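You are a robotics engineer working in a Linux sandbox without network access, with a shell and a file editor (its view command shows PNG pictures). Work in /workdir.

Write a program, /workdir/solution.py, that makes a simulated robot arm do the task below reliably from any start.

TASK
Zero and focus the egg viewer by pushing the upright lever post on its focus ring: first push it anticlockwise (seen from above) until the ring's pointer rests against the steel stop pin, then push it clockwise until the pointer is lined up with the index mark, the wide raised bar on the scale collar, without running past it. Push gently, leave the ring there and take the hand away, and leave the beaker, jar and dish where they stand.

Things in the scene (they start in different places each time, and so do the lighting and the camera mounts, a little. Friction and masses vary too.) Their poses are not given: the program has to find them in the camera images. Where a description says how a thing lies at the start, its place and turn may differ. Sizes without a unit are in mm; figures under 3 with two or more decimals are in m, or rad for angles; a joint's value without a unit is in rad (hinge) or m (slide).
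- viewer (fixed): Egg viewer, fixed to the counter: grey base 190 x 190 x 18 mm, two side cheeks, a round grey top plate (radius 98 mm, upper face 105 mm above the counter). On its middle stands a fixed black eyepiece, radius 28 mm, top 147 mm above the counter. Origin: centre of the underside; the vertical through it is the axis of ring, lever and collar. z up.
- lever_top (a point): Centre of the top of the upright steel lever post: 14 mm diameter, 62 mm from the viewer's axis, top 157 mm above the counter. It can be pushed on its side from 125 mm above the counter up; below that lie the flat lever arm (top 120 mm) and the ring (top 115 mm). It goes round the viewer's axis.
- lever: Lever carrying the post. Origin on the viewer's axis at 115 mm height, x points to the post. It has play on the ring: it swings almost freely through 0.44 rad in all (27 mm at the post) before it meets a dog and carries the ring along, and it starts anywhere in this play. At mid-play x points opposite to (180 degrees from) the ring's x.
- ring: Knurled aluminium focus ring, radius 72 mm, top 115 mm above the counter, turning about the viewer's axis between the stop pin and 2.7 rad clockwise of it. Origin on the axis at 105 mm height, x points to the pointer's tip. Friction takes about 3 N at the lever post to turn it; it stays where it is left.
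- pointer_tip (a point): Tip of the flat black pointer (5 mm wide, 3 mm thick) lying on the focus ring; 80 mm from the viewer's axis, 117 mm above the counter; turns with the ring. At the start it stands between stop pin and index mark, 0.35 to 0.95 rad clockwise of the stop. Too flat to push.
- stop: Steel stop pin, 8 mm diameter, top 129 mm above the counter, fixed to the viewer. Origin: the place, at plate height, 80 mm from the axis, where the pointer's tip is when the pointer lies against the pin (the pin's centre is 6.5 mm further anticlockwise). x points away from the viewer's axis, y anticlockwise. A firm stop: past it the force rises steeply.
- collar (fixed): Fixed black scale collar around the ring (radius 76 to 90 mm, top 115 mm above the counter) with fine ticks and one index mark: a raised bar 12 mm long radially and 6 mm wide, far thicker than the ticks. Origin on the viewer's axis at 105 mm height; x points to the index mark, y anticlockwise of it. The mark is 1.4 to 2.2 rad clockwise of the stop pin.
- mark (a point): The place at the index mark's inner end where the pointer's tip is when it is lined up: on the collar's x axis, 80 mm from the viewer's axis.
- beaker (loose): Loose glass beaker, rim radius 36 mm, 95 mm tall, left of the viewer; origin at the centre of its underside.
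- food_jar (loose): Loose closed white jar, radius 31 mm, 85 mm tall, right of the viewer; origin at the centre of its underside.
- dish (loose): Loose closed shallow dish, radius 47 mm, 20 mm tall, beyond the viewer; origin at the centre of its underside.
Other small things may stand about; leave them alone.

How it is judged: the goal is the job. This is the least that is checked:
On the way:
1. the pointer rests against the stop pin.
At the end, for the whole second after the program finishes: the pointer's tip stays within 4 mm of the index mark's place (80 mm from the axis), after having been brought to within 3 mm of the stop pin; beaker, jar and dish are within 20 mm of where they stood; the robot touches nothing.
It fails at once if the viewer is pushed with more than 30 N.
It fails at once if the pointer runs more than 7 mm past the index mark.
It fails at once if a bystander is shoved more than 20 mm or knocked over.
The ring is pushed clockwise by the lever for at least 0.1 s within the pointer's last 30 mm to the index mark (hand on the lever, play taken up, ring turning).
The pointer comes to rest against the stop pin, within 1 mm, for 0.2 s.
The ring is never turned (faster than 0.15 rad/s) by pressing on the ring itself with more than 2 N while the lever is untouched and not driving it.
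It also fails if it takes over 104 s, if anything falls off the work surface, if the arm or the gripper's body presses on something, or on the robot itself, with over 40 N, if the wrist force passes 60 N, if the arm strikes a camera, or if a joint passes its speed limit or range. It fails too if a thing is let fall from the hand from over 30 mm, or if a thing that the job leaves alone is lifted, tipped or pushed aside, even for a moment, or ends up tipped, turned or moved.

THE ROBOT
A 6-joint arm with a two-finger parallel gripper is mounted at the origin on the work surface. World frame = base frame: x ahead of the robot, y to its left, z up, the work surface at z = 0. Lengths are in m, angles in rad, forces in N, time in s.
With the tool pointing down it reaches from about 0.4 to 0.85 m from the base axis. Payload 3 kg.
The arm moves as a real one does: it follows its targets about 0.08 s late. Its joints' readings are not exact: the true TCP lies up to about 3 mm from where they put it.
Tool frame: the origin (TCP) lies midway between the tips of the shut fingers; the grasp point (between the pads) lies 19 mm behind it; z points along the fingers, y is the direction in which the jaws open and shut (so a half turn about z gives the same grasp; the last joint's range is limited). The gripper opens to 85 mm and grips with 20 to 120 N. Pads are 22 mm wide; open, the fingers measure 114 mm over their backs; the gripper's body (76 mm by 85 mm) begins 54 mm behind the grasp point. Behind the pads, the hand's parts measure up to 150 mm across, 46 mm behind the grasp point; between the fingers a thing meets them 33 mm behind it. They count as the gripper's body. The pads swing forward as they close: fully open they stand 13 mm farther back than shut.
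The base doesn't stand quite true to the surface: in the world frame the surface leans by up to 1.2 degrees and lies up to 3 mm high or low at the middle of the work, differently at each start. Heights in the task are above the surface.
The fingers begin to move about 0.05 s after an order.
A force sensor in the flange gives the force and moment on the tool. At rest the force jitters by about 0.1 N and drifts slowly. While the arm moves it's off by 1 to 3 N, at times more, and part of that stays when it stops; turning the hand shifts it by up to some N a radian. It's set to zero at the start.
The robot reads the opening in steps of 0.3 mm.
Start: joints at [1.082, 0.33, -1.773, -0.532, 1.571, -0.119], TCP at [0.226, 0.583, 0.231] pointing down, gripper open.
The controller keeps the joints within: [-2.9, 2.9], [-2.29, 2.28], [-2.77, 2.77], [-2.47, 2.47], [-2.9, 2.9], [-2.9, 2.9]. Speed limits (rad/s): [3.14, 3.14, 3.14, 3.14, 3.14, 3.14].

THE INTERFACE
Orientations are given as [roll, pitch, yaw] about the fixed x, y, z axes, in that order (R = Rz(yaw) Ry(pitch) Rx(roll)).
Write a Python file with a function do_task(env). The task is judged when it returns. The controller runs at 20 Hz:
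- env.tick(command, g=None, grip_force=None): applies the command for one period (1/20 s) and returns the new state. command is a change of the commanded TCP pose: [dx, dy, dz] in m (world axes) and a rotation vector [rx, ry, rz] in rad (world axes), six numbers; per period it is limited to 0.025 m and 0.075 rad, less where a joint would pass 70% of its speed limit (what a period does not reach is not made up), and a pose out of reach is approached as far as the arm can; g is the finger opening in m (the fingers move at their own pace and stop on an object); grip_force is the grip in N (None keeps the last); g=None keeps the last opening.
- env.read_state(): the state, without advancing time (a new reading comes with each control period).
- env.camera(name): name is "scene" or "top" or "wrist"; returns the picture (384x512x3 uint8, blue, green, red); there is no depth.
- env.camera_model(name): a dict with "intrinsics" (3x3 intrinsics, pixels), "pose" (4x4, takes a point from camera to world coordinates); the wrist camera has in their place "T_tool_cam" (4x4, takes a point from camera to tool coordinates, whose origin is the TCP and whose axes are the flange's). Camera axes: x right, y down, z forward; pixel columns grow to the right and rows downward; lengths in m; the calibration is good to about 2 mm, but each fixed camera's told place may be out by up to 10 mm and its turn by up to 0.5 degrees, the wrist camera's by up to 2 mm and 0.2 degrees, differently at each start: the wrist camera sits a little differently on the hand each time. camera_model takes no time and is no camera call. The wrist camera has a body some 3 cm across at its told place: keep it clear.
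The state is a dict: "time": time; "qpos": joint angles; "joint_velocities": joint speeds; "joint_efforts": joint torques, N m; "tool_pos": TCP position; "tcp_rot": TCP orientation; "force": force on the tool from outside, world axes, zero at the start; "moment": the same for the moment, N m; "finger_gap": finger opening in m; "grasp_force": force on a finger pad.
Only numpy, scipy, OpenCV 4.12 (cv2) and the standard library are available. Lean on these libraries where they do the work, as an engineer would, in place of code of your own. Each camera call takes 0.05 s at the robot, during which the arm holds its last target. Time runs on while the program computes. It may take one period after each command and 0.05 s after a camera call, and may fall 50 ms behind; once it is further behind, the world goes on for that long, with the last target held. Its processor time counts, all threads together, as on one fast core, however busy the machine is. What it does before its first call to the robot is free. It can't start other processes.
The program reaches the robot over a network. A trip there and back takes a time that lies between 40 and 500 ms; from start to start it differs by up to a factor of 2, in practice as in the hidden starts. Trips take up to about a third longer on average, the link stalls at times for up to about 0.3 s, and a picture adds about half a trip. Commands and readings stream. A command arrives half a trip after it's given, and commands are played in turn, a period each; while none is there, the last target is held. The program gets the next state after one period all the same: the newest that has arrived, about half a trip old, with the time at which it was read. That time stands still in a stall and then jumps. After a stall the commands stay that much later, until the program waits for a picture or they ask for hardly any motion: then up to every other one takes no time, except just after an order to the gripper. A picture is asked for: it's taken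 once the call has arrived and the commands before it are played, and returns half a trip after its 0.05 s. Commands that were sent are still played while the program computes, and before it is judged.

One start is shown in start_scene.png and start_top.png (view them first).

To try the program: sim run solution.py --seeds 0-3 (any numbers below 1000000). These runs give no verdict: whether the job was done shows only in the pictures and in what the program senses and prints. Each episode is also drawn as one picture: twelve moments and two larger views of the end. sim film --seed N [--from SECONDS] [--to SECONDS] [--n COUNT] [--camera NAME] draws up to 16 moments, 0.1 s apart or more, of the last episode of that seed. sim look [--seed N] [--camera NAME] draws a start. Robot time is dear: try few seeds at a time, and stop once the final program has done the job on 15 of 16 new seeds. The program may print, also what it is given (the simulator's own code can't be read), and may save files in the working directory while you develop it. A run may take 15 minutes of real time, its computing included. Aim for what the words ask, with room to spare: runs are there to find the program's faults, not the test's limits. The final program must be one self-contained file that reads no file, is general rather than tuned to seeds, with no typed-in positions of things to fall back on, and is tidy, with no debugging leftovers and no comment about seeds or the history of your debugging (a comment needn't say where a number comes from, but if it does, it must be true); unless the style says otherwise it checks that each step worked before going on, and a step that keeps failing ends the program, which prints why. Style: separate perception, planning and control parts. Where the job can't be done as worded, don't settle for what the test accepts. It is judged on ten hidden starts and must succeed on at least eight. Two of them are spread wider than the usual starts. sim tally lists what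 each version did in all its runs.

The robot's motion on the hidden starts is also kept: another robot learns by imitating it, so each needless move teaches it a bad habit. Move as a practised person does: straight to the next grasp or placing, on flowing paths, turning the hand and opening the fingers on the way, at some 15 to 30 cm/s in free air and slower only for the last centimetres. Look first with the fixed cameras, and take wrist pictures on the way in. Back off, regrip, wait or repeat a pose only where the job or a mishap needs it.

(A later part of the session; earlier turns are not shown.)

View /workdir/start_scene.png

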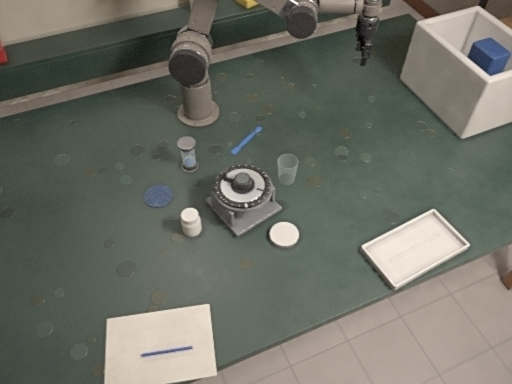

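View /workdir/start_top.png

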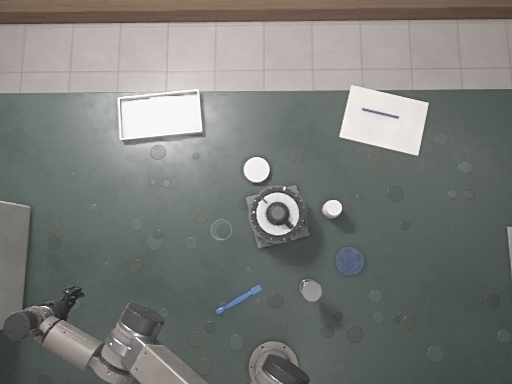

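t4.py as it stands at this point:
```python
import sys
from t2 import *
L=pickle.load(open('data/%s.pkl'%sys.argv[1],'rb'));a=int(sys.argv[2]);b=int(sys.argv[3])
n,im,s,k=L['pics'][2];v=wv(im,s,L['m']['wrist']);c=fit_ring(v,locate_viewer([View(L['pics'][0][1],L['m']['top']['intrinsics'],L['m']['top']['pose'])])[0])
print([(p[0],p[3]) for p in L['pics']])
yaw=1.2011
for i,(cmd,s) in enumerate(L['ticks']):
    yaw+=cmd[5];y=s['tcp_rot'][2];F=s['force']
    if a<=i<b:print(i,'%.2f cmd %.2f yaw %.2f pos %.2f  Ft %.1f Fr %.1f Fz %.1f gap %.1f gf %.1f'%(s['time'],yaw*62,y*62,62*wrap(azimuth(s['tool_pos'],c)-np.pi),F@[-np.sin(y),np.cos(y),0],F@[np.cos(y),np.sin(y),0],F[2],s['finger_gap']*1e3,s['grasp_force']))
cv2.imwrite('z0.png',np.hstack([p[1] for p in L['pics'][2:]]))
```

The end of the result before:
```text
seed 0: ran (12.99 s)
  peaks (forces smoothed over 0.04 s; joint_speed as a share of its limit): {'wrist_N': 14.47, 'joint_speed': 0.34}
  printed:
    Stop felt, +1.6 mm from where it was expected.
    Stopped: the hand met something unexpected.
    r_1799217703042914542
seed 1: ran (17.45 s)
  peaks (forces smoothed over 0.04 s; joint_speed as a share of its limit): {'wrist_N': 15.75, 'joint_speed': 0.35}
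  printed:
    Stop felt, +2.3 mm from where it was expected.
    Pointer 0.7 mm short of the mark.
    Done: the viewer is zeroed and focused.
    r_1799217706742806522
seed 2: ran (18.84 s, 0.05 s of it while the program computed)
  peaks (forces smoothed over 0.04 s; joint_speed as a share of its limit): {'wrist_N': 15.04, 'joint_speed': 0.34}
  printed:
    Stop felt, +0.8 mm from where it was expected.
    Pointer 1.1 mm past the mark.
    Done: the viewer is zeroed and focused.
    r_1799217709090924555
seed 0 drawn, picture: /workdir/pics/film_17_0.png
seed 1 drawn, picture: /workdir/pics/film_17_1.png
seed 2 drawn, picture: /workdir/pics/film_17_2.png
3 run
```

```bash
cd /workdir; python3 t4.py r_1799217703042914542 100 200; python3 t4.py r_1799217709090924555 100 300
```

View /workdir/z0.png

View /workdir/pics/film_17_2.png

```text
[('top', 0), ('scene', 0), ('wrist', 63), ('wrist', 105), ('wrist', 149)]
100 6.05 cmd 65.96 yaw 54.00 pos 51.25  Ft 1.2 Fr -0.7 Fz -1.8 gap 30.1 gf 1.6
101 6.08 cmd 66.21 yaw 55.13 pos 52.54  Ft 2.6 Fr -0.9 Fz -2.4 gap 30.1 gf 1.8
102 6.12 cmd 66.26 yaw 57.82 pos 55.13  Ft 2.4 Fr -1.2 Fz -1.6 gap 30.1 gf 1.8
103 6.19 cmd 66.26 yaw 61.15 pos 58.47  Ft 1.9 Fr -1.9 Fz -1.8 gap 30.1 gf 1.7
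104 6.24 cmd 66.26 yaw 63.15 pos 60.51  Ft 2.7 Fr -1.2 Fz -2.2 gap 30.1 gf 1.6
105 6.62 cmd 67.01 yaw 66.26 pos 65.46  Ft 2.8 Fr -1.1 Fz -2.6 gap 30.1 gf 1.5
106 6.68 cmd 67.76 yaw 66.25 pos 65.66  Ft 2.2 Fr -0.8 Fz -2.7 gap 30.1 gf 1.5
107 6.73 cmd 68.51 yaw 66.26 pos 65.78  Ft 2.3 Fr -0.8 Fz -2.5 gap 30.1 gf 1.5
108 6.79 cmd 69.26 yaw 66.26 pos 65.90  Ft 2.5 Fr -0.8 Fz -2.8 gap 30.1 gf 1.5
109 6.84 cmd 70.01 yaw 66.34 pos 66.06  Ft 2.9 Fr -0.5 Fz -3.4 gap 30.1 gf 1.6
110 6.89 cmd 70.73 yaw 66.94 pos 66.75  Ft 2.6 Fr -0.3 Fz -1.8 gap 30.1 gf 1.6
111 6.94 cmd 71.09 yaw 67.65 pos 67.57  Ft 2.7 Fr -0.5 Fz -2.7 gap 30.1 gf 1.5
112 6.98 cmd 71.27 yaw 68.20 pos 68.17  Ft 2.6 Fr -0.4 Fz -2.7 gap 30.1 gf 1.4
113 7.03 cmd 71.36 yaw 68.78 pos 68.82  Ft 2.2 Fr -1.0 Fz -2.8 gap 30.1 gf 1.5
114 7.08 cmd 71.40 yaw 69.51 pos 69.56  Ft 2.6 Fr -0.2 Fz -2.4 gap 30.1 gf 1.5
115 7.14 cmd 71.42 yaw 70.34 pos 70.41  Ft 2.7 Fr -0.0 Fz -1.7 gap 30.1 gf 1.4
116 7.19 cmd 71.43 yaw 70.77 pos 70.89  Ft 2.7 Fr -0.0 Fz -1.8 gap 30.1 gf 1.4
117 7.24 cmd 71.44 yaw 71.07 pos 71.21  Ft 2.5 Fr 0.2 Fz -2.4 gap 30.1 gf 1.4
118 7.28 cmd 71.54 yaw 71.23 pos 71.36  Ft 2.4 Fr 0.0 Fz -2.0 gap 30.1 gf 1.4
119 7.31 cmd 71.64 yaw 71.29 pos 71.42  Ft 2.4 Fr -0.2 Fz -2.1 gap 30.1 gf 1.4
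120 7.34 cmd 71.74 yaw 71.35 pos 71.48  Ft 2.4 Fr -0.4 Fz -1.9 gap 30.1 gf 1.4
121 7.40 cmd 71.84 yaw 71.40 pos 71.53  Ft 2.5 Fr -0.4 Fz -1.6 gap 30.1 gf 1.4
122 7.49 cmd 71.94 yaw 71.44 pos 71.55  Ft 2.6 Fr -0.3 Fz -1.6 gap 30.1 gf 1.4
123 7.53 cmd 72.04 yaw 71.45 pos 71.56  Ft 2.5 Fr -0.3 Fz -1.6 gap 30.1 gf 1.4
124 7.58 cmd 72.05 yaw 71.55 pos 71.65  Ft 2.4 Fr -0.2 Fz -1.4 gap 30.1 gf 1.4
125 7.63 cmd 72.15 yaw 71.64 pos 71.73  Ft 2.6 Fr -0.2 Fz -1.3 gap 30.1 gf 1.4
126 7.68 cmd 72.16 yaw 71.74 pos 71.84  Ft 2.8 Fr -0.3 Fz -1.1 gap 30.1 gf 1.4
127 7.72 cmd 72.26 yaw 71.82 pos 71.92  Ft 2.8 Fr -0.2 Fz -1.3 gap 30.1 gf 1.4
128 7.79 cmd 72.36 yaw 71.95 pos 72.05  Ft 2.6 Fr 0.2 Fz -1.3 gap 30.1 gf 1.4
129 7.84 cmd 72.46 yaw 72.03 pos 72.11  Ft 2.5 Fr -0.0 Fz -0.9 gap 30.1 gf 1.4
130 7.89 cmd 72.56 yaw 72.08 pos 72.17  Ft 2.5 Fr 0.0 Fz -0.8 gap 30.1 gf 1.4
131 7.94 cmd 72.66 yaw 72.14 pos 72.22  Ft 2.6 Fr 0.1 Fz -0.8 gap 30.1 gf 1.4
132 7.97 cmd 72.67 yaw 72.17 pos 72.26  Ft 2.8 Fr -0.3 Fz -0.9 gap 30.1 gf 1.4
133 8.04 cmd 72.77 yaw 72.28 pos 72.37  Ft 2.8 Fr 0.1 Fz -0.7 gap 30.1 gf 1.4
134 8.09 cmd 72.87 yaw 72.38 pos 72.45  Ft 2.8 Fr 0.2 Fz -0.5 gap 30.1 gf 1.4
135 8.14 cmd 72.88 yaw 72.48 pos 72.57  Ft 2.7 Fr -0.1 Fz -0.3 gap 30.1 gf 1.4
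136 8.19 cmd 72.98 yaw 72.57 pos 72.66  Ft 2.7 Fr 0.1 Fz -0.2 gap 30.1 gf 1.4
137 8.22 cmd 73.08 yaw 72.62 pos 72.69  Ft 2.8 Fr -0.2 Fz -0.3 gap 30.1 gf 1.3
138 8.27 cmd 73.18 yaw 72.66 pos 72.75  Ft 3.0 Fr 0.0 Fz -0.3 gap 30.1 gf 1.4
139 8.34 cmd 73.19 yaw 72.79 pos 72.87  Ft 3.0 Fr -0.3 Fz 0.2 gap 30.1 gf 1.4
140 8.39 cmd 73.29 yaw 72.86 pos 72.91  Ft 3.5 Fr -0.4 Fz 0.2 gap 30.1 gf 1.6
141 8.42 cmd 73.39 yaw 72.87 pos 72.92  Ft 3.7 Fr -0.2 Fz 0.4 gap 30.1 gf 1.8
142 8.46 cmd 73.40 yaw 72.94 pos 72.97  Ft 4.4 Fr -0.1 Fz 0.8 gap 30.1 gf 2.1
143 8.54 cmd 73.41 yaw 73.10 pos 73.06  Ft 6.0 Fr -0.0 Fz 1.8 gap 30.1 gf 3.0
144 8.58 cmd 73.41 yaw 73.16 pos 73.10  Ft 6.8 Fr 0.1 Fz 2.1 gap 30.1 gf 3.3
145 8.61 cmd 73.41 yaw 73.19 pos 73.11  Ft 7.0 Fr -0.3 Fz 2.3 gap 30.1 gf 3.4
146 8.66 cmd 73.41 yaw 73.25 pos 73.13  Ft 7.9 Fr -0.3 Fz 2.5 gap 30.1 gf 3.8
147 8.72 cmd 73.41 yaw 73.37 pos 73.21  Ft 8.8 Fr 0.1 Fz 3.5 gap 30.1 gf 4.4
148 8.78 cmd 73.41 yaw 73.41 pos 73.23  Ft 9.2 Fr 0.2 Fz 3.6 gap 30.1 gf 4.6
149 9.20 cmd 73.36 yaw 73.42 pos 73.24  Ft 9.4 Fr 0.1 Fz 3.7 gap 30.1 gf 4.6
150 9.23 cmd 73.09 yaw 73.42 pos 73.22  Ft 9.5 Fr 0.1 Fz 3.8 gap 30.1 gf 4.6
151 9.31 cmd 72.43 yaw 73.42 pos 73.22  Ft 9.3 Fr -0.0 Fz 3.8 gap 30.1 gf 4.6
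152 9.35 cmd 71.23 yaw 73.42 pos 73.23  Ft 9.3 Fr 0.1 Fz 3.7 gap 30.1 gf 4.6
153 9.40 cmd 69.43 yaw 73.43 pos 73.23  Ft 9.2 Fr 0.1 Fz 3.7 gap 30.1 gf 4.6
154 9.45 cmd 67.09 yaw 73.42 pos 73.24  Ft 9.4 Fr 0.2 Fz 3.6 gap 30.1 gf 4.6
155 9.45 cmd 64.36 yaw 73.42 pos 73.24  Ft 9.4 Fr 0.2 Fz 3.6 gap 30.1 gf 4.6
156 9.56 cmd 61.41 yaw 73.29 pos 73.24  Ft 9.6 Fr -0.5 Fz 4.0 gap 30.1 gf 4.7
157 9.60 cmd 58.41 yaw 72.57 pos 73.24  Ft 10.6 Fr -5.5 Fz 6.0 gap 30.1 gf 5.5
158 9.65 cmd 55.41 yaw 71.22 pos 73.11  Ft 9.6 Fr -8.7 Fz 9.4 gap 30.1 gf 5.5
159 9.71 cmd 52.41 yaw 68.95 pos 70.86  Ft -0.8 Fr -0.1 Fz -0.6 gap 30.1 gf 0.0
160 9.76 cmd 49.41 yaw 66.47 pos 68.02  Ft -1.3 Fr 0.5 Fz -0.3 gap 30.1 gf 0.0
161 9.79 cmd 46.41 yaw 64.62 pos 66.37  Ft -0.7 Fr 0.7 Fz -0.1 gap 30.1 gf 0.0
162 9.84 cmd 43.41 yaw 61.65 pos 63.94  Ft -1.5 Fr 0.8 Fz 0.6 gap 30.1 gf 0.0
163 9.88 cmd 40.41 yaw 59.61 pos 62.28  Ft -1.5 Fr 0.6 Fz 0.1 gap 30.1 gf 0.0
164 9.95 cmd 37.41 yaw 54.96 pos 58.62  Ft -2.2 Fr 0.5 Fz -0.4 gap 30.1 gf 0.0
165 10.01 cmd 34.41 yaw 51.42 pos 55.50  Ft -1.8 Fr 1.1 Fz -1.1 gap 30.1 gf 0.0
166 10.04 cmd 31.41 yaw 49.41 pos 53.68  Ft -2.7 Fr 1.7 Fz -0.4 gap 30.1 gf 0.1
167 10.09 cmd 28.41 yaw 46.40 pos 50.90  Ft -3.9 Fr 1.3 Fz 0.2 gap 30.1 gf 0.2
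168 10.16 cmd 25.41 yaw 42.39 pos 47.16  Ft -3.3 Fr 1.5 Fz -0.8 gap 30.1 gf 0.2
169 10.21 cmd 22.41 yaw 39.38 pos 44.30  Ft -3.6 Fr 1.1 Fz -0.4 gap 30.1 gf 0.2
170 10.24 cmd 19.41 yaw 37.38 pos 42.41  Ft -3.2 Fr 1.4 Fz 0.5 gap 30.1 gf 0.2
171 10.26 cmd 16.41 yaw 36.38 pos 41.44  Ft -4.0 Fr 0.9 Fz -0.6 gap 30.1 gf 0.2
172 10.36 cmd 13.41 yaw 30.38 pos 35.67  Ft -5.9 Fr 1.9 Fz -0.1 gap 30.1 gf 0.2
173 10.39 cmd 10.41 yaw 28.38 pos 33.72  Ft -5.0 Fr 2.7 Fz -0.7 gap 30.1 gf 0.2
174 10.45 cmd 7.41 yaw 24.88 pos 30.32  Ft -4.8 Fr 2.9 Fz -0.6 gap 30.1 gf 0.2
175 10.50 cmd 4.41 yaw 21.88 pos 27.38  Ft -6.1 Fr 3.1 Fz 0.7 gap 30.1 gf 0.2
176 10.56 cmd 4.41 yaw 18.35 pos 24.19  Ft -9.9 Fr 1.4 Fz 0.3 gap 30.1 gf 2.2
177 10.61 cmd 7.41 yaw 15.34 pos 21.41  Ft -11.4 Fr -0.4 Fz 1.2 gap 30.1 gf 2.6
178 10.65 cmd 10.41 yaw 13.12 pos 19.26  Ft -12.1 Fr -0.3 Fz 2.0 gap 30.1 gf 2.8
179 10.70 cmd 13.41 yaw 10.27 pos 16.49  Ft -12.1 Fr 0.5 Fz 2.3 gap 30.1 gf 2.8
180 10.73 cmd 16.41 yaw 8.27 pos 14.54  Ft -12.2 Fr 0.2 Fz 1.0 gap 30.1 gf 2.8
181 10.77 cmd 19.41 yaw 6.31 pos 12.57  Ft -11.0 Fr -0.1 Fz 1.2 gap 30.1 gf 2.6
182 10.82 cmd 22.41 yaw 4.66 pos 10.73  Ft -9.0 Fr 2.2 Fz 0.2 gap 30.1 gf 1.8
183 10.89 cmd 25.41 yaw 6.61 pos 10.69  Ft -9.6 Fr 3.0 Fz 0.2 gap 30.1 gf 1.5
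184 10.94 cmd 28.41 yaw 9.50 pos 11.16  Ft -6.1 Fr 5.3 Fz -0.3 gap 30.1 gf 0.0
185 10.98 cmd 31.41 yaw 11.76 pos 12.16  Ft -5.6 Fr 5.1 Fz -0.2 gap 30.1 gf 0.0
186 11.05 cmd 34.41 yaw 15.76 pos 14.93  Ft -4.9 Fr 4.4 Fz -0.9 gap 30.1 gf 0.0
187 11.09 cmd 37.41 yaw 18.25 pos 17.24  Ft -5.8 Fr 3.7 Fz -0.6 gap 30.1 gf 0.0
188 11.14 cmd 40.41 yaw 21.26 pos 20.42  Ft -4.5 Fr 2.6 Fz 0.4 gap 30.1 gf 0.0
189 11.21 cmd 43.41 yaw 25.26 pos 24.75  Ft -3.6 Fr 3.2 Fz -0.6 gap 30.1 gf 0.0
190 11.26 cmd 46.41 yaw 28.26 pos 28.05  Ft -3.9 Fr 2.5 Fz 0.6 gap 30.1 gf 0.5
191 11.28 cmd 49.41 yaw 29.76 pos 29.58  Ft -3.9 Fr 2.6 Fz 0.0 gap 30.1 gf 0.1
192 11.32 cmd 52.41 yaw 32.27 pos 32.05  Ft -3.6 Fr 1.5 Fz -0.2 gap 30.1 gf 0.1
193 11.40 cmd 55.41 yaw 36.77 pos 36.59  Ft -3.8 Fr 2.1 Fz -0.4 gap 30.1 gf 0.1
194 11.46 cmd 58.41 yaw 40.27 pos 40.13  Ft -3.8 Fr 2.2 Fz -0.7 gap 30.1 gf 0.1
[('top', 0), ('scene', 0), ('wrist', 67), ('wrist', 118), ('wrist', 158), ('wrist', 226), ('wrist', 281)]
100 6.40 cmd 40.02 yaw 21.12 pos 21.30  Ft -0.6 Fr -2.1 Fz -0.1 gap 30.1 gf 0.0
101 6.47 cmd 43.02 yaw 22.56 pos 22.62  Ft -0.1 Fr -0.9 Fz 0.6 gap 30.1 gf 0.0
102 6.52 cmd 46.02 yaw 24.27 pos 23.76  Ft -1.0 Fr -1.4 Fz 0.3 gap 30.1 gf 0.0
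103 6.57 cmd 49.02 yaw 26.46 pos 24.78  Ft -0.9 Fr -0.8 Fz -0.7 gap 30.1 gf 0.0
104 6.59 cmd 52.02 yaw 27.47 pos 25.14  Ft -0.7 Fr -1.3 Fz -0.0 gap 30.1 gf 0.0
105 6.64 cmd 55.02 yaw 29.64 pos 26.72  Ft 0.5 Fr -2.1 Fz -0.6 gap 30.1 gf 0.1
106 6.70 cmd 58.02 yaw 32.96 pos 30.13  Ft 0.3 Fr -0.9 Fz -1.2 gap 30.1 gf 0.2
107 6.75 cmd 60.96 yaw 35.90 pos 33.49  Ft 0.1 Fr -0.4 Fz -0.4 gap 30.1 gf 0.2
108 6.79 cmd 63.70 yaw 38.38 pos 36.42  Ft 0.4 Fr -0.5 Fz -0.6 gap 30.1 gf 0.2
109 6.84 cmd 66.06 yaw 41.37 pos 39.63  Ft -0.2 Fr -0.4 Fz 0.1 gap 30.1 gf 0.2
110 6.89 cmd 67.87 yaw 44.38 pos 42.21  Ft 1.8 Fr -1.8 Fz 2.4 gap 30.1 gf 1.0
111 6.94 cmd 69.09 yaw 47.39 pos 45.18  Ft 3.6 Fr -1.5 Fz 2.6 gap 30.1 gf 1.8
112 7.01 cmd 69.77 yaw 51.39 pos 49.13  Ft 3.3 Fr -1.9 Fz 2.2 gap 30.1 gf 1.8
113 7.05 cmd 70.04 yaw 53.88 pos 51.63  Ft 4.1 Fr -2.0 Fz 2.1 gap 30.1 gf 1.9
114 7.10 cmd 70.11 yaw 56.87 pos 54.63  Ft 4.1 Fr -2.3 Fz 2.6 gap 30.1 gf 1.9
115 7.17 cmd 70.11 yaw 60.77 pos 58.54  Ft 3.5 Fr -2.2 Fz 2.4 gap 30.1 gf 1.9
116 7.22 cmd 70.11 yaw 63.47 pos 61.27  Ft 3.7 Fr -2.0 Fz 2.0 gap 30.1 gf 1.8
117 7.25 cmd 70.11 yaw 65.07 pos 62.90  Ft 3.6 Fr -2.5 Fz 2.2 gap 30.1 gf 1.7
118 7.81 cmd 70.86 yaw 70.10 pos 69.67  Ft 3.2 Fr -1.3 Fz -3.2 gap 30.1 gf 1.4
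119 7.86 cmd 71.61 yaw 70.10 pos 69.76  Ft 3.3 Fr -1.4 Fz -2.9 gap 30.1 gf 1.4
120 7.90 cmd 72.36 yaw 70.10 pos 69.83  Ft 3.4 Fr -1.4 Fz -3.3 gap 30.1 gf 1.4
121 7.95 cmd 73.11 yaw 70.10 pos 69.88  Ft 3.1 Fr -1.3 Fz -3.0 gap 30.1 gf 1.4
122 8.02 cmd 73.86 yaw 70.10 pos 69.95  Ft 3.1 Fr -1.5 Fz -3.0 gap 30.1 gf 1.4
123 8.06 cmd 74.61 yaw 70.10 pos 69.97  Ft 3.1 Fr -1.3 Fz -3.0 gap 30.1 gf 1.4
124 8.11 cmd 75.36 yaw 70.33 pos 70.24  Ft 3.0 Fr -0.4 Fz -3.0 gap 30.1 gf 1.5
125 8.16 cmd 76.01 yaw 71.01 pos 71.03  Ft 2.9 Fr -0.9 Fz -2.8 gap 30.1 gf 1.4
126 8.21 cmd 76.34 yaw 71.73 pos 71.79  Ft 3.5 Fr -1.4 Fz -3.1 gap 30.1 gf 1.6
127 8.26 cmd 76.50 yaw 72.47 pos 72.55  Ft 3.5 Fr -1.6 Fz -2.7 gap 30.1 gf 1.6
128 8.31 cmd 76.59 yaw 73.22 pos 73.34  Ft 3.6 Fr -1.6 Fz -2.6 gap 30.1 gf 1.6
129 8.36 cmd 76.63 yaw 73.97 pos 74.10  Ft 3.8 Fr -2.0 Fz -1.9 gap 30.1 gf 1.6
130 8.41 cmd 76.65 yaw 74.72 pos 74.89  Ft 2.8 Fr -1.6 Fz -1.4 gap 30.1 gf 1.6
131 8.47 cmd 76.66 yaw 75.55 pos 75.70  Ft 2.2 Fr -1.3 Fz -1.4 gap 30.1 gf 1.5
132 8.51 cmd 76.67 yaw 75.99 pos 76.18  Ft 2.8 Fr -1.2 Fz -1.6 gap 30.1 gf 1.4
133 8.56 cmd 76.68 yaw 76.29 pos 76.51  Ft 2.9 Fr -0.9 Fz -1.4 gap 30.1 gf 1.4
134 8.60 cmd 76.78 yaw 76.44 pos 76.66  Ft 2.7 Fr -0.8 Fz -1.2 gap 30.1 gf 1.4
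135 8.62 cmd 76.88 yaw 76.48 pos 76.70  Ft 3.0 Fr -1.0 Fz -1.2 gap 30.1 gf 1.4
136 8.67 cmd 76.98 yaw 76.56 pos 76.75  Ft 2.8 Fr -0.8 Fz -0.7 gap 30.1 gf 1.4
137 8.76 cmd 77.08 yaw 76.62 pos 76.81  Ft 2.8 Fr -0.6 Fz -0.7 gap 30.1 gf 1.3
138 8.78 cmd 77.18 yaw 76.63 pos 76.81  Ft 2.8 Fr -0.6 Fz -0.6 gap 30.1 gf 1.3
139 8.83 cmd 77.28 yaw 76.64 pos 76.82  Ft 2.7 Fr -0.8 Fz -0.1 gap 30.1 gf 1.3
140 8.91 cmd 77.29 yaw 76.69 pos 76.86  Ft 2.8 Fr -0.5 Fz -0.1 gap 30.1 gf 1.3
141 8.96 cmd 77.30 yaw 76.75 pos 76.91  Ft 2.9 Fr -0.3 Fz -0.1 gap 30.1 gf 1.3
142 9.01 cmd 77.40 yaw 76.82 pos 76.97  Ft 2.9 Fr -0.3 Fz 0.2 gap 30.1 gf 1.3
143 9.07 cmd 77.41 yaw 76.93 pos 77.07  Ft 2.6 Fr -0.4 Fz 0.2 gap 30.1 gf 1.3
144 9.12 cmd 77.51 yaw 77.02 pos 77.19  Ft 2.7 Fr 0.1 Fz 0.7 gap 30.1 gf 1.3
145 9.16 cmd 77.61 yaw 77.11 pos 77.26  Ft 2.4 Fr -0.2 Fz 0.1 gap 30.1 gf 1.3
146 9.21 cmd 77.71 yaw 77.20 pos 77.34  Ft 2.5 Fr -0.0 Fz 0.3 gap 30.1 gf 1.3
147 9.24 cmd 77.81 yaw 77.24 pos 77.38  Ft 3.0 Fr 0.2 Fz 0.5 gap 30.1 gf 1.5
148 9.26 cmd 77.82 yaw 77.25 pos 77.39  Ft 3.1 Fr 0.3 Fz 0.8 gap 30.1 gf 1.5
149 9.31 cmd 77.83 yaw 77.27 pos 77.39  Ft 3.3 Fr 0.3 Fz 1.0 gap 30.1 gf 1.6
150 9.41 cmd 77.84 yaw 77.38 pos 77.45  Ft 4.6 Fr 0.6 Fz 1.9 gap 30.1 gf 2.2
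151 9.44 cmd 77.94 yaw 77.41 pos 77.48  Ft 4.8 Fr 0.7 Fz 2.3 gap 30.1 gf 2.4
152 9.49 cmd 77.95 yaw 77.50 pos 77.54  Ft 6.0 Fr 0.9 Fz 2.8 gap 30.1 gf 2.9
153 9.57 cmd 77.95 yaw 77.65 pos 77.62  Ft 7.5 Fr 1.6 Fz 4.0 gap 30.1 gf 3.7
154 9.61 cmd 77.95 yaw 77.73 pos 77.68  Ft 8.5 Fr 2.0 Fz 4.6 gap 30.1 gf 4.1
155 9.61 cmd 77.95 yaw 77.73 pos 77.68  Ft 8.5 Fr 2.0 Fz 4.6 gap 30.1 gf 4.1
156 9.62 cmd 77.95 yaw 77.74 pos 77.68  Ft 8.6 Fr 1.9 Fz 4.5 gap 30.1 gf 4.2
157 9.76 cmd 77.95 yaw 77.81 pos 77.71  Ft 9.3 Fr 2.1 Fz 5.2 gap 30.1 gf 4.5
158 10.32 cmd 77.89 yaw 77.92 pos 77.77  Ft 10.3 Fr 2.9 Fz 5.4 gap 30.1 gf 5.1
159 10.36 cmd 77.63 yaw 77.92 pos 77.77  Ft 10.2 Fr 2.7 Fz 5.7 gap 30.1 gf 5.1
160 10.41 cmd 76.97 yaw 77.92 pos 77.76  Ft 10.4 Fr 2.9 Fz 5.8 gap 30.1 gf 5.1
161 10.46 cmd 75.77 yaw 77.92 pos 77.77  Ft 10.3 Fr 2.7 Fz 5.7 gap 30.1 gf 5.1
162 10.51 cmd 73.97 yaw 77.92 pos 77.77  Ft 10.3 Fr 2.8 Fz 5.8 gap 30.1 gf 5.1
163 10.53 cmd 71.63 yaw 77.92 pos 77.76  Ft 10.4 Fr 2.8 Fz 5.4 gap 30.1 gf 5.1
164 10.54 cmd 68.89 yaw 77.92 pos 77.76  Ft 10.4 Fr 2.7 Fz 5.6 gap 30.1 gf 5.1
165 10.59 cmd 65.95 yaw 77.92 pos 77.76  Ft 10.3 Fr 2.7 Fz 5.9 gap 30.1 gf 5.1
166 10.68 cmd 62.95 yaw 77.92 pos 77.78  Ft 10.5 Fr 2.7 Fz 5.5 gap 30.1 gf 5.1
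167 10.74 cmd 59.95 yaw 77.92 pos 77.77  Ft 10.6 Fr 2.9 Fz 5.6 gap 30.1 gf 5.1
168 10.79 cmd 56.95 yaw 77.43 pos 77.76  Ft 11.5 Fr -0.4 Fz 6.6 gap 30.1 gf 5.6
169 10.85 cmd 53.95 yaw 76.03 pos 77.67  Ft 11.9 Fr -5.2 Fz 10.2 gap 30.1 gf 6.1
170 10.91 cmd 50.95 yaw 73.93 pos 75.43  Ft -0.7 Fr 0.1 Fz 0.4 gap 30.1 gf 0.0
171 10.96 cmd 47.95 yaw 71.57 pos 72.43  Ft -0.7 Fr -0.3 Fz 0.2 gap 30.1 gf 0.0
172 10.99 cmd 44.95 yaw 69.78 pos 70.63  Ft -0.8 Fr -0.1 Fz -0.1 gap 30.1 gf 0.0
173 11.04 cmd 41.95 yaw 66.90 pos 67.95  Ft -0.4 Fr -0.1 Fz 0.2 gap 30.1 gf 0.0
174 11.07 cmd 38.95 yaw 64.91 pos 66.06  Ft -0.6 Fr -0.2 Fz 1.0 gap 30.1 gf 0.0
175 11.12 cmd 35.95 yaw 61.88 pos 63.24  Ft 0.1 Fr -0.4 Fz 0.5 gap 30.1 gf 0.0
176 11.21 cmd 32.95 yaw 56.76 pos 58.72  Ft -1.3 Fr -0.8 Fz 0.6 gap 30.1 gf 0.2
177 11.26 cmd 29.95 yaw 53.67 pos 56.15  Ft -0.9 Fr -0.1 Fz -0.1 gap 30.1 gf 0.1
178 11.31 cmd 26.95 yaw 50.60 pos 53.54  Ft -0.7 Fr -1.4 Fz 0.2 gap 30.1 gf 0.1
179 11.35 cmd 23.95 yaw 48.07 pos 51.25  Ft -0.4 Fr -1.3 Fz -0.7 gap 30.1 gf 0.1
180 11.39 cmd 20.95 yaw 45.56 pos 48.91  Ft -1.0 Fr -1.7 Fz -0.3 gap 30.1 gf 0.1
181 11.46 cmd 17.95 yaw 41.55 pos 45.15  Ft -0.9 Fr -1.2 Fz 0.2 gap 30.1 gf 0.2
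182 11.51 cmd 14.95 yaw 38.54 pos 42.29  Ft -0.9 Fr -1.4 Fz -0.1 gap 30.1 gf 0.2
183 11.57 cmd 11.95 yaw 35.04 pos 38.93  Ft -1.3 Fr -1.6 Fz -0.4 gap 30.1 gf 0.2
184 11.62 cmd 8.95 yaw 32.04 pos 36.04  Ft -1.1 Fr -1.2 Fz -0.6 gap 30.1 gf 0.2
185 11.62 cmd 5.95 yaw 31.54 pos 35.56  Ft -1.4 Fr -0.9 Fz -0.6 gap 30.1 gf 0.2
186 11.64 cmd 2.95 yaw 30.54 pos 34.60  Ft -1.1 Fr -2.0 Fz -0.6 gap 30.1 gf 0.2
187 11.69 cmd -0.05 yaw 27.54 pos 31.67  Ft -1.3 Fr -2.1 Fz -0.4 gap 30.1 gf 0.2
188 11.80 cmd -3.05 yaw 20.99 pos 25.74  Ft -5.1 Fr -5.0 Fz 0.9 gap 30.1 gf 2.3
189 11.87 cmd -6.05 yaw 16.94 pos 22.02  Ft -7.1 Fr -6.1 Fz 1.2 gap 30.1 gf 2.6
190 11.89 cmd -9.05 yaw 15.44 pos 20.59  Ft -6.9 Fr -6.6 Fz 1.1 gap 30.1 gf 2.7
191 11.92 cmd -12.05 yaw 13.94 pos 19.13  Ft -6.3 Fr -6.3 Fz 1.4 gap 30.1 gf 2.6
192 11.97 cmd -15.05 yaw 10.93 pos 16.19  Ft -5.9 Fr -6.4 Fz 1.8 gap 30.1 gf 2.7
193 12.03 cmd -18.05 yaw 7.43 pos 12.71  Ft -6.7 Fr -6.6 Fz 0.6 gap 30.1 gf 2.7
194 12.07 cmd -21.05 yaw 4.43 pos 9.69  Ft -6.5 Fr -6.4 Fz 0.6 gap 30.1 gf 2.7
195 12.16 cmd -24.05 yaw -0.57 pos 4.63  Ft -6.4 Fr -6.7 Fz 0.7 gap 30.1 gf 2.7
196 12.21 cmd -27.05 yaw -3.57 pos 1.59  Ft -7.7 Fr -6.0 Fz 0.9 gap 30.1 gf 2.7
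197 12.26 cmd -30.05 yaw -6.56 pos -1.50  Ft -7.7 Fr -6.3 Fz 0.8 gap 30.1 gf 2.7
198 12.28 cmd -33.05 yaw -8.06 pos -3.03  Ft -7.6 Fr -6.8 Fz 1.6 gap 30.1 gf 2.7
199 12.33 cmd -36.05 yaw -11.06 pos -6.11  Ft -7.0 Fr -6.2 Fz 1.0 gap 30.1 gf 2.7
200 12.38 cmd -39.05 yaw -13.56 pos -8.70  Ft -7.2 Fr -7.1 Fz 0.5 gap 30.1 gf 2.8
201 12.43 cmd -42.05 yaw -16.56 pos -11.83  Ft -6.7 Fr -7.1 Fz 1.1 gap 30.1 gf 2.7
202 12.51 cmd -45.05 yaw -21.54 pos -17.05  Ft -7.1 Fr -3.1 Fz 1.1 gap 30.1 gf 2.2
203 12.57 cmd -48.05 yaw -25.02 pos -20.68  Ft -4.6 Fr 0.7 Fz -0.5 gap 30.1 gf 1.3
204 12.62 cmd -51.05 yaw -28.01 pos -23.69  Ft -5.8 Fr -0.6 Fz -2.4 gap 30.1 gf 1.4
205 12.67 cmd -54.05 yaw -31.02 pos -26.70  Ft -6.9 Fr -4.0 Fz -3.8 gap 30.1 gf 2.1
206 12.72 cmd -57.05 yaw -34.02 pos -29.79  Ft -7.3 Fr -5.0 Fz -2.6 gap 30.1 gf 2.5
207 12.76 cmd -60.05 yaw -36.52 pos -32.40  Ft -7.8 Fr -5.8 Fz -2.0 gap 30.1 gf 2.6
208 12.81 cmd -63.05 yaw -39.52 pos -35.59  Ft -7.3 Fr -6.7 Fz -0.4 gap 30.1 gf 2.5
209 12.85 cmd -66.05 yaw -42.02 pos -38.18  Ft -7.1 Fr -7.6 Fz 0.7 gap 30.1 gf 2.7
210 12.90 cmd -69.05 yaw -45.01 pos -41.31  Ft -8.1 Fr -7.4 Fz -0.1 gap 30.1 gf 2.7
211 12.95 cmd -72.05 yaw -48.01 pos -44.46  Ft -8.2 Fr -6.1 Fz 0.5 gap 30.1 gf 2.7
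212 13.01 cmd -75.05 yaw -51.50 pos -48.14  Ft -8.0 Fr -6.9 Fz 0.0 gap 30.1 gf 2.7
213 13.06 cmd -78.05 yaw -54.50 pos -51.30  Ft -8.2 Fr -6.3 Fz 0.7 gap 30.1 gf 2.7
214 13.11 cmd -81.05 yaw -57.49 pos -54.47  Ft -7.8 Fr -6.2 Fz 0.6 gap 30.1 gf 2.7
215 13.16 cmd -84.03 yaw -60.49 pos -57.63  Ft -7.9 Fr -6.0 Fz 0.6 gap 30.1 gf 2.7
216 13.20 cmd -86.89 yaw -62.99 pos -60.27  Ft -8.3 Fr -6.2 Fz 0.2 gap 30.1 gf 2.7
217 13.25 cmd -89.47 yaw -65.97 pos -63.52  Ft -8.1 Fr -7.5 Fz 1.4 gap 30.1 gf 2.7
218 13.31 cmd -91.59 yaw -69.45 pos -67.31  Ft -8.4 Fr -7.7 Fz 0.7 gap 30.1 gf 2.8
219 13.36 cmd -93.15 yaw -72.45 pos -70.47  Ft -8.3 Fr -6.6 Fz 0.3 gap 30.1 gf 2.6
220 13.41 cmd -94.14 yaw -75.44 pos -73.64  Ft -8.8 Fr -6.4 Fz 0.2 gap 30.1 gf 2.6
221 13.45 cmd -94.64 yaw -77.94 pos -76.30  Ft -9.3 Fr -6.7 Fz 0.8 gap 30.1 gf 2.6
222 13.50 cmd -94.82 yaw -80.93 pos -79.46  Ft -8.5 Fr -6.3 Fz 0.7 gap 30.1 gf 2.6
223 13.56 cmd -94.85 yaw -84.36 pos -83.12  Ft -8.5 Fr -6.6 Fz 0.6 gap 30.1 gf 2.6
224 13.61 cmd -94.85 yaw -87.15 pos -86.08  Ft -8.9 Fr -5.4 Fz 0.6 gap 30.1 gf 2.5
225 13.64 cmd -94.85 yaw -88.84 pos -87.89  Ft -7.7 Fr -5.6 Fz 0.8 gap 30.1 gf 2.4
226 14.22 cmd -94.87 yaw -94.89 pos -94.41  Ft -7.4 Fr -5.0 Fz -0.4 gap 30.1 gf 1.9
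227 14.27 cmd -94.93 yaw -94.89 pos -94.40  Ft -7.5 Fr -5.1 Fz -0.2 gap 30.1 gf 1.9
228 14.32 cmd -95.10 yaw -94.89 pos -94.41  Ft -7.4 Fr -5.1 Fz -0.1 gap 30.1 gf 1.9
229 14.37 cmd -95.40 yaw -94.89 pos -94.41  Ft -7.4 Fr -5.1 Fz -0.4 gap 30.1 gf 1.9
230 14.37 cmd -95.85 yaw -94.89 pos -94.41  Ft -7.4 Fr -5.1 Fz -0.4 gap 30.1 gf 1.9
231 14.39 cmd -96.43 yaw -94.89 pos -94.41  Ft -7.4 Fr -4.8 Fz -0.2 gap 30.1 gf 1.9
232 14.44 cmd -97.12 yaw -94.89 pos -94.41  Ft -7.3 Fr -5.0 Fz -0.2 gap 30.1 gf 1.9
233 14.57 cmd -97.85 yaw -94.90 pos -94.40  Ft -7.3 Fr -4.9 Fz -0.3 gap 30.1 gf 1.9
234 14.62 cmd -98.60 yaw -95.05 pos -94.41  Ft -7.2 Fr -4.4 Fz -0.3 gap 30.1 gf 1.8
235 14.65 cmd -99.35 yaw -95.17 pos -94.57  Ft -7.8 Fr -4.7 Fz -1.4 gap 30.1 gf 2.2
236 14.70 cmd -100.10 yaw -95.41 pos -94.99  Ft -7.5 Fr -5.8 Fz -1.3 gap 30.1 gf 2.1
237 14.73 cmd -100.85 yaw -95.62 pos -95.22  Ft -7.6 Fr -5.1 Fz 0.0 gap 30.1 gf 1.9
238 14.78 cmd -101.60 yaw -96.11 pos -95.64  Ft -8.0 Fr -5.1 Fz 0.3 gap 30.1 gf 2.0
239 14.84 cmd -102.31 yaw -96.59 pos -96.17  Ft -8.1 Fr -5.1 Fz 0.0 gap 30.1 gf 2.1
240 14.89 cmd -102.95 yaw -97.20 pos -96.79  Ft -8.0 Fr -5.6 Fz 0.3 gap 30.1 gf 2.1
241 14.95 cmd -103.48 yaw -98.02 pos -97.68  Ft -7.5 Fr -2.7 Fz -0.5 gap 30.1 gf 1.7
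242 15.00 cmd -103.87 yaw -98.79 pos -98.52  Ft -6.6 Fr 0.4 Fz -1.6 gap 30.1 gf 1.2
243 15.07 cmd -104.11 yaw -99.82 pos -99.76  Ft -6.2 Fr 1.1 Fz -0.4 gap 30.1 gf 1.1
244 15.10 cmd -104.24 yaw -100.26 pos -100.29  Ft -6.9 Fr 0.9 Fz -0.3 gap 30.1 gf 1.1
245 15.12 cmd -104.28 yaw -100.60 pos -100.69  Ft -6.3 Fr 1.5 Fz 0.1 gap 30.1 gf 1.1
246 15.18 cmd -104.29 yaw -101.31 pos -101.48  Ft -6.5 Fr 1.2 Fz -0.2 gap 30.1 gf 1.1
247 15.19 cmd -104.29 yaw -101.55 pos -101.73  Ft -6.1 Fr 1.2 Fz -0.3 gap 30.1 gf 1.1
248 15.24 cmd -104.29 yaw -102.23 pos -102.46  Ft -6.1 Fr 1.5 Fz 0.1 gap 30.1 gf 1.1
249 15.36 cmd -104.29 yaw -103.53 pos -103.77  Ft -6.0 Fr 1.1 Fz 0.5 gap 30.1 gf 1.0
250 15.38 cmd -104.29 yaw -103.66 pos -103.90  Ft -5.9 Fr 1.0 Fz 0.3 gap 30.1 gf 1.0
251 15.40 cmd -104.26 yaw -103.83 pos -104.08  Ft -5.6 Fr 1.5 Fz 0.7 gap 30.1 gf 1.0
252 15.45 cmd -104.13 yaw -104.07 pos -104.29  Ft -5.7 Fr 1.1 Fz 1.0 gap 30.1 gf 1.1
253 15.56 cmd -103.81 yaw -104.27 pos -104.44  Ft -6.1 Fr 1.4 Fz 0.7 gap 30.1 gf 1.0
254 15.61 cmd -103.27 yaw -104.28 pos -104.44  Ft -5.9 Fr 1.2 Fz 0.9 gap 30.1 gf 1.0
255 15.67 cmd -102.57 yaw -104.29 pos -104.45  Ft -5.5 Fr 1.0 Fz 0.8 gap 30.1 gf 0.9
256 15.72 cmd -101.82 yaw -104.29 pos -104.43  Ft -5.5 Fr 1.3 Fz 0.7 gap 30.1 gf 0.9
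257 15.74 cmd -101.15 yaw -104.29 pos -104.44  Ft -5.6 Fr 1.1 Fz 0.6 gap 30.1 gf 0.9
258 15.74 cmd -100.66 yaw -104.29 pos -104.44  Ft -5.6 Fr 1.1 Fz 0.6 gap 30.1 gf 0.9
259 15.79 cmd -100.40 yaw -104.29 pos -104.45  Ft -5.7 Fr 1.2 Fz 0.7 gap 30.1 gf 0.9
260 15.92 cmd -100.30 yaw -104.14 pos -104.44  Ft -5.9 Fr -0.2 Fz 0.9 gap 30.1 gf 0.9
261 15.96 cmd -100.28 yaw -103.60 pos -104.45  Ft -5.2 Fr -2.1 Fz 1.5 gap 30.1 gf 0.9
262 16.01 cmd -100.28 yaw -102.87 pos -104.18  Ft -3.8 Fr 0.2 Fz -0.8 gap 30.1 gf 0.0
263 16.02 cmd -100.28 yaw -102.74 pos -104.08  Ft -3.2 Fr 0.3 Fz -0.1 gap 30.1 gf 0.0
264 16.06 cmd -100.28 yaw -102.17 pos -103.65  Ft -3.7 Fr -0.8 Fz -0.7 gap 30.1 gf 0.0
265 16.15 cmd -100.28 yaw -101.09 pos -102.03  Ft -3.5 Fr -0.3 Fz -1.0 gap 30.1 gf 0.0
266 16.21 cmd -100.28 yaw -100.62 pos -99.68  Ft -3.1 Fr -0.5 Fz -0.7 gap 30.1 gf 0.0
267 16.26 cmd -100.28 yaw -100.41 pos -98.27  Ft -4.1 Fr -0.9 Fz -1.5 gap 30.1 gf 0.0
268 16.29 cmd -100.28 yaw -100.31 pos -98.08  Ft -3.2 Fr -1.1 Fz -0.6 gap 30.1 gf 0.0
269 16.32 cmd -100.28 yaw -100.22 pos -98.13  Ft -3.1 Fr -1.0 Fz 0.2 gap 30.1 gf 0.0
270 16.38 cmd -100.28 yaw -100.05 pos -98.26  Ft -3.2 Fr -0.4 Fz -0.1 gap 30.1 gf 0.0
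271 16.43 cmd -100.28 yaw -99.89 pos -98.34  Ft -3.6 Fr -1.6 Fz -0.4 gap 30.1 gf 0.0
272 16.51 cmd -100.28 yaw -99.82 pos -98.54  Ft -3.2 Fr -0.8 Fz -0.6 gap 30.1 gf 0.0
273 16.56 cmd -100.28 yaw -99.80 pos -98.27  Ft -3.7 Fr -0.5 Fz -0.8 gap 30.1 gf 0.0
274 16.57 cmd -100.28 yaw -99.79 pos -98.22  Ft -3.6 Fr -0.5 Fz -0.8 gap 30.1 gf 0.0
275 16.62 cmd -100.28 yaw -99.78 pos -98.24  Ft -3.8 Fr -1.5 Fz -0.8 gap 30.1 gf 0.0
276 16.70 cmd -100.28 yaw -99.78 pos -98.29  Ft -4.3 Fr -0.9 Fz 0.0 gap 30.1 gf 0.0
277 16.76 cmd -100.28 yaw -99.78 pos -98.23  Ft -4.6 Fr -0.1 Fz 0.2 gap 30.1 gf 0.0
278 16.79 cmd -100.28 yaw -99.79 pos -98.20  Ft -3.8 Fr -0.3 Fz -0.4 gap 30.1 gf 0.0
279 16.79 cmd -100.28 yaw -99.79 pos -98.20  Ft -3.8 Fr -0.3 Fz -0.4 gap 30.1 gf 0.0
280 16.79 cmd -100.28 yaw -99.79 pos -98.20  Ft -3.8 Fr -0.3 Fz -0.4 gap 30.1 gf 0.0
```

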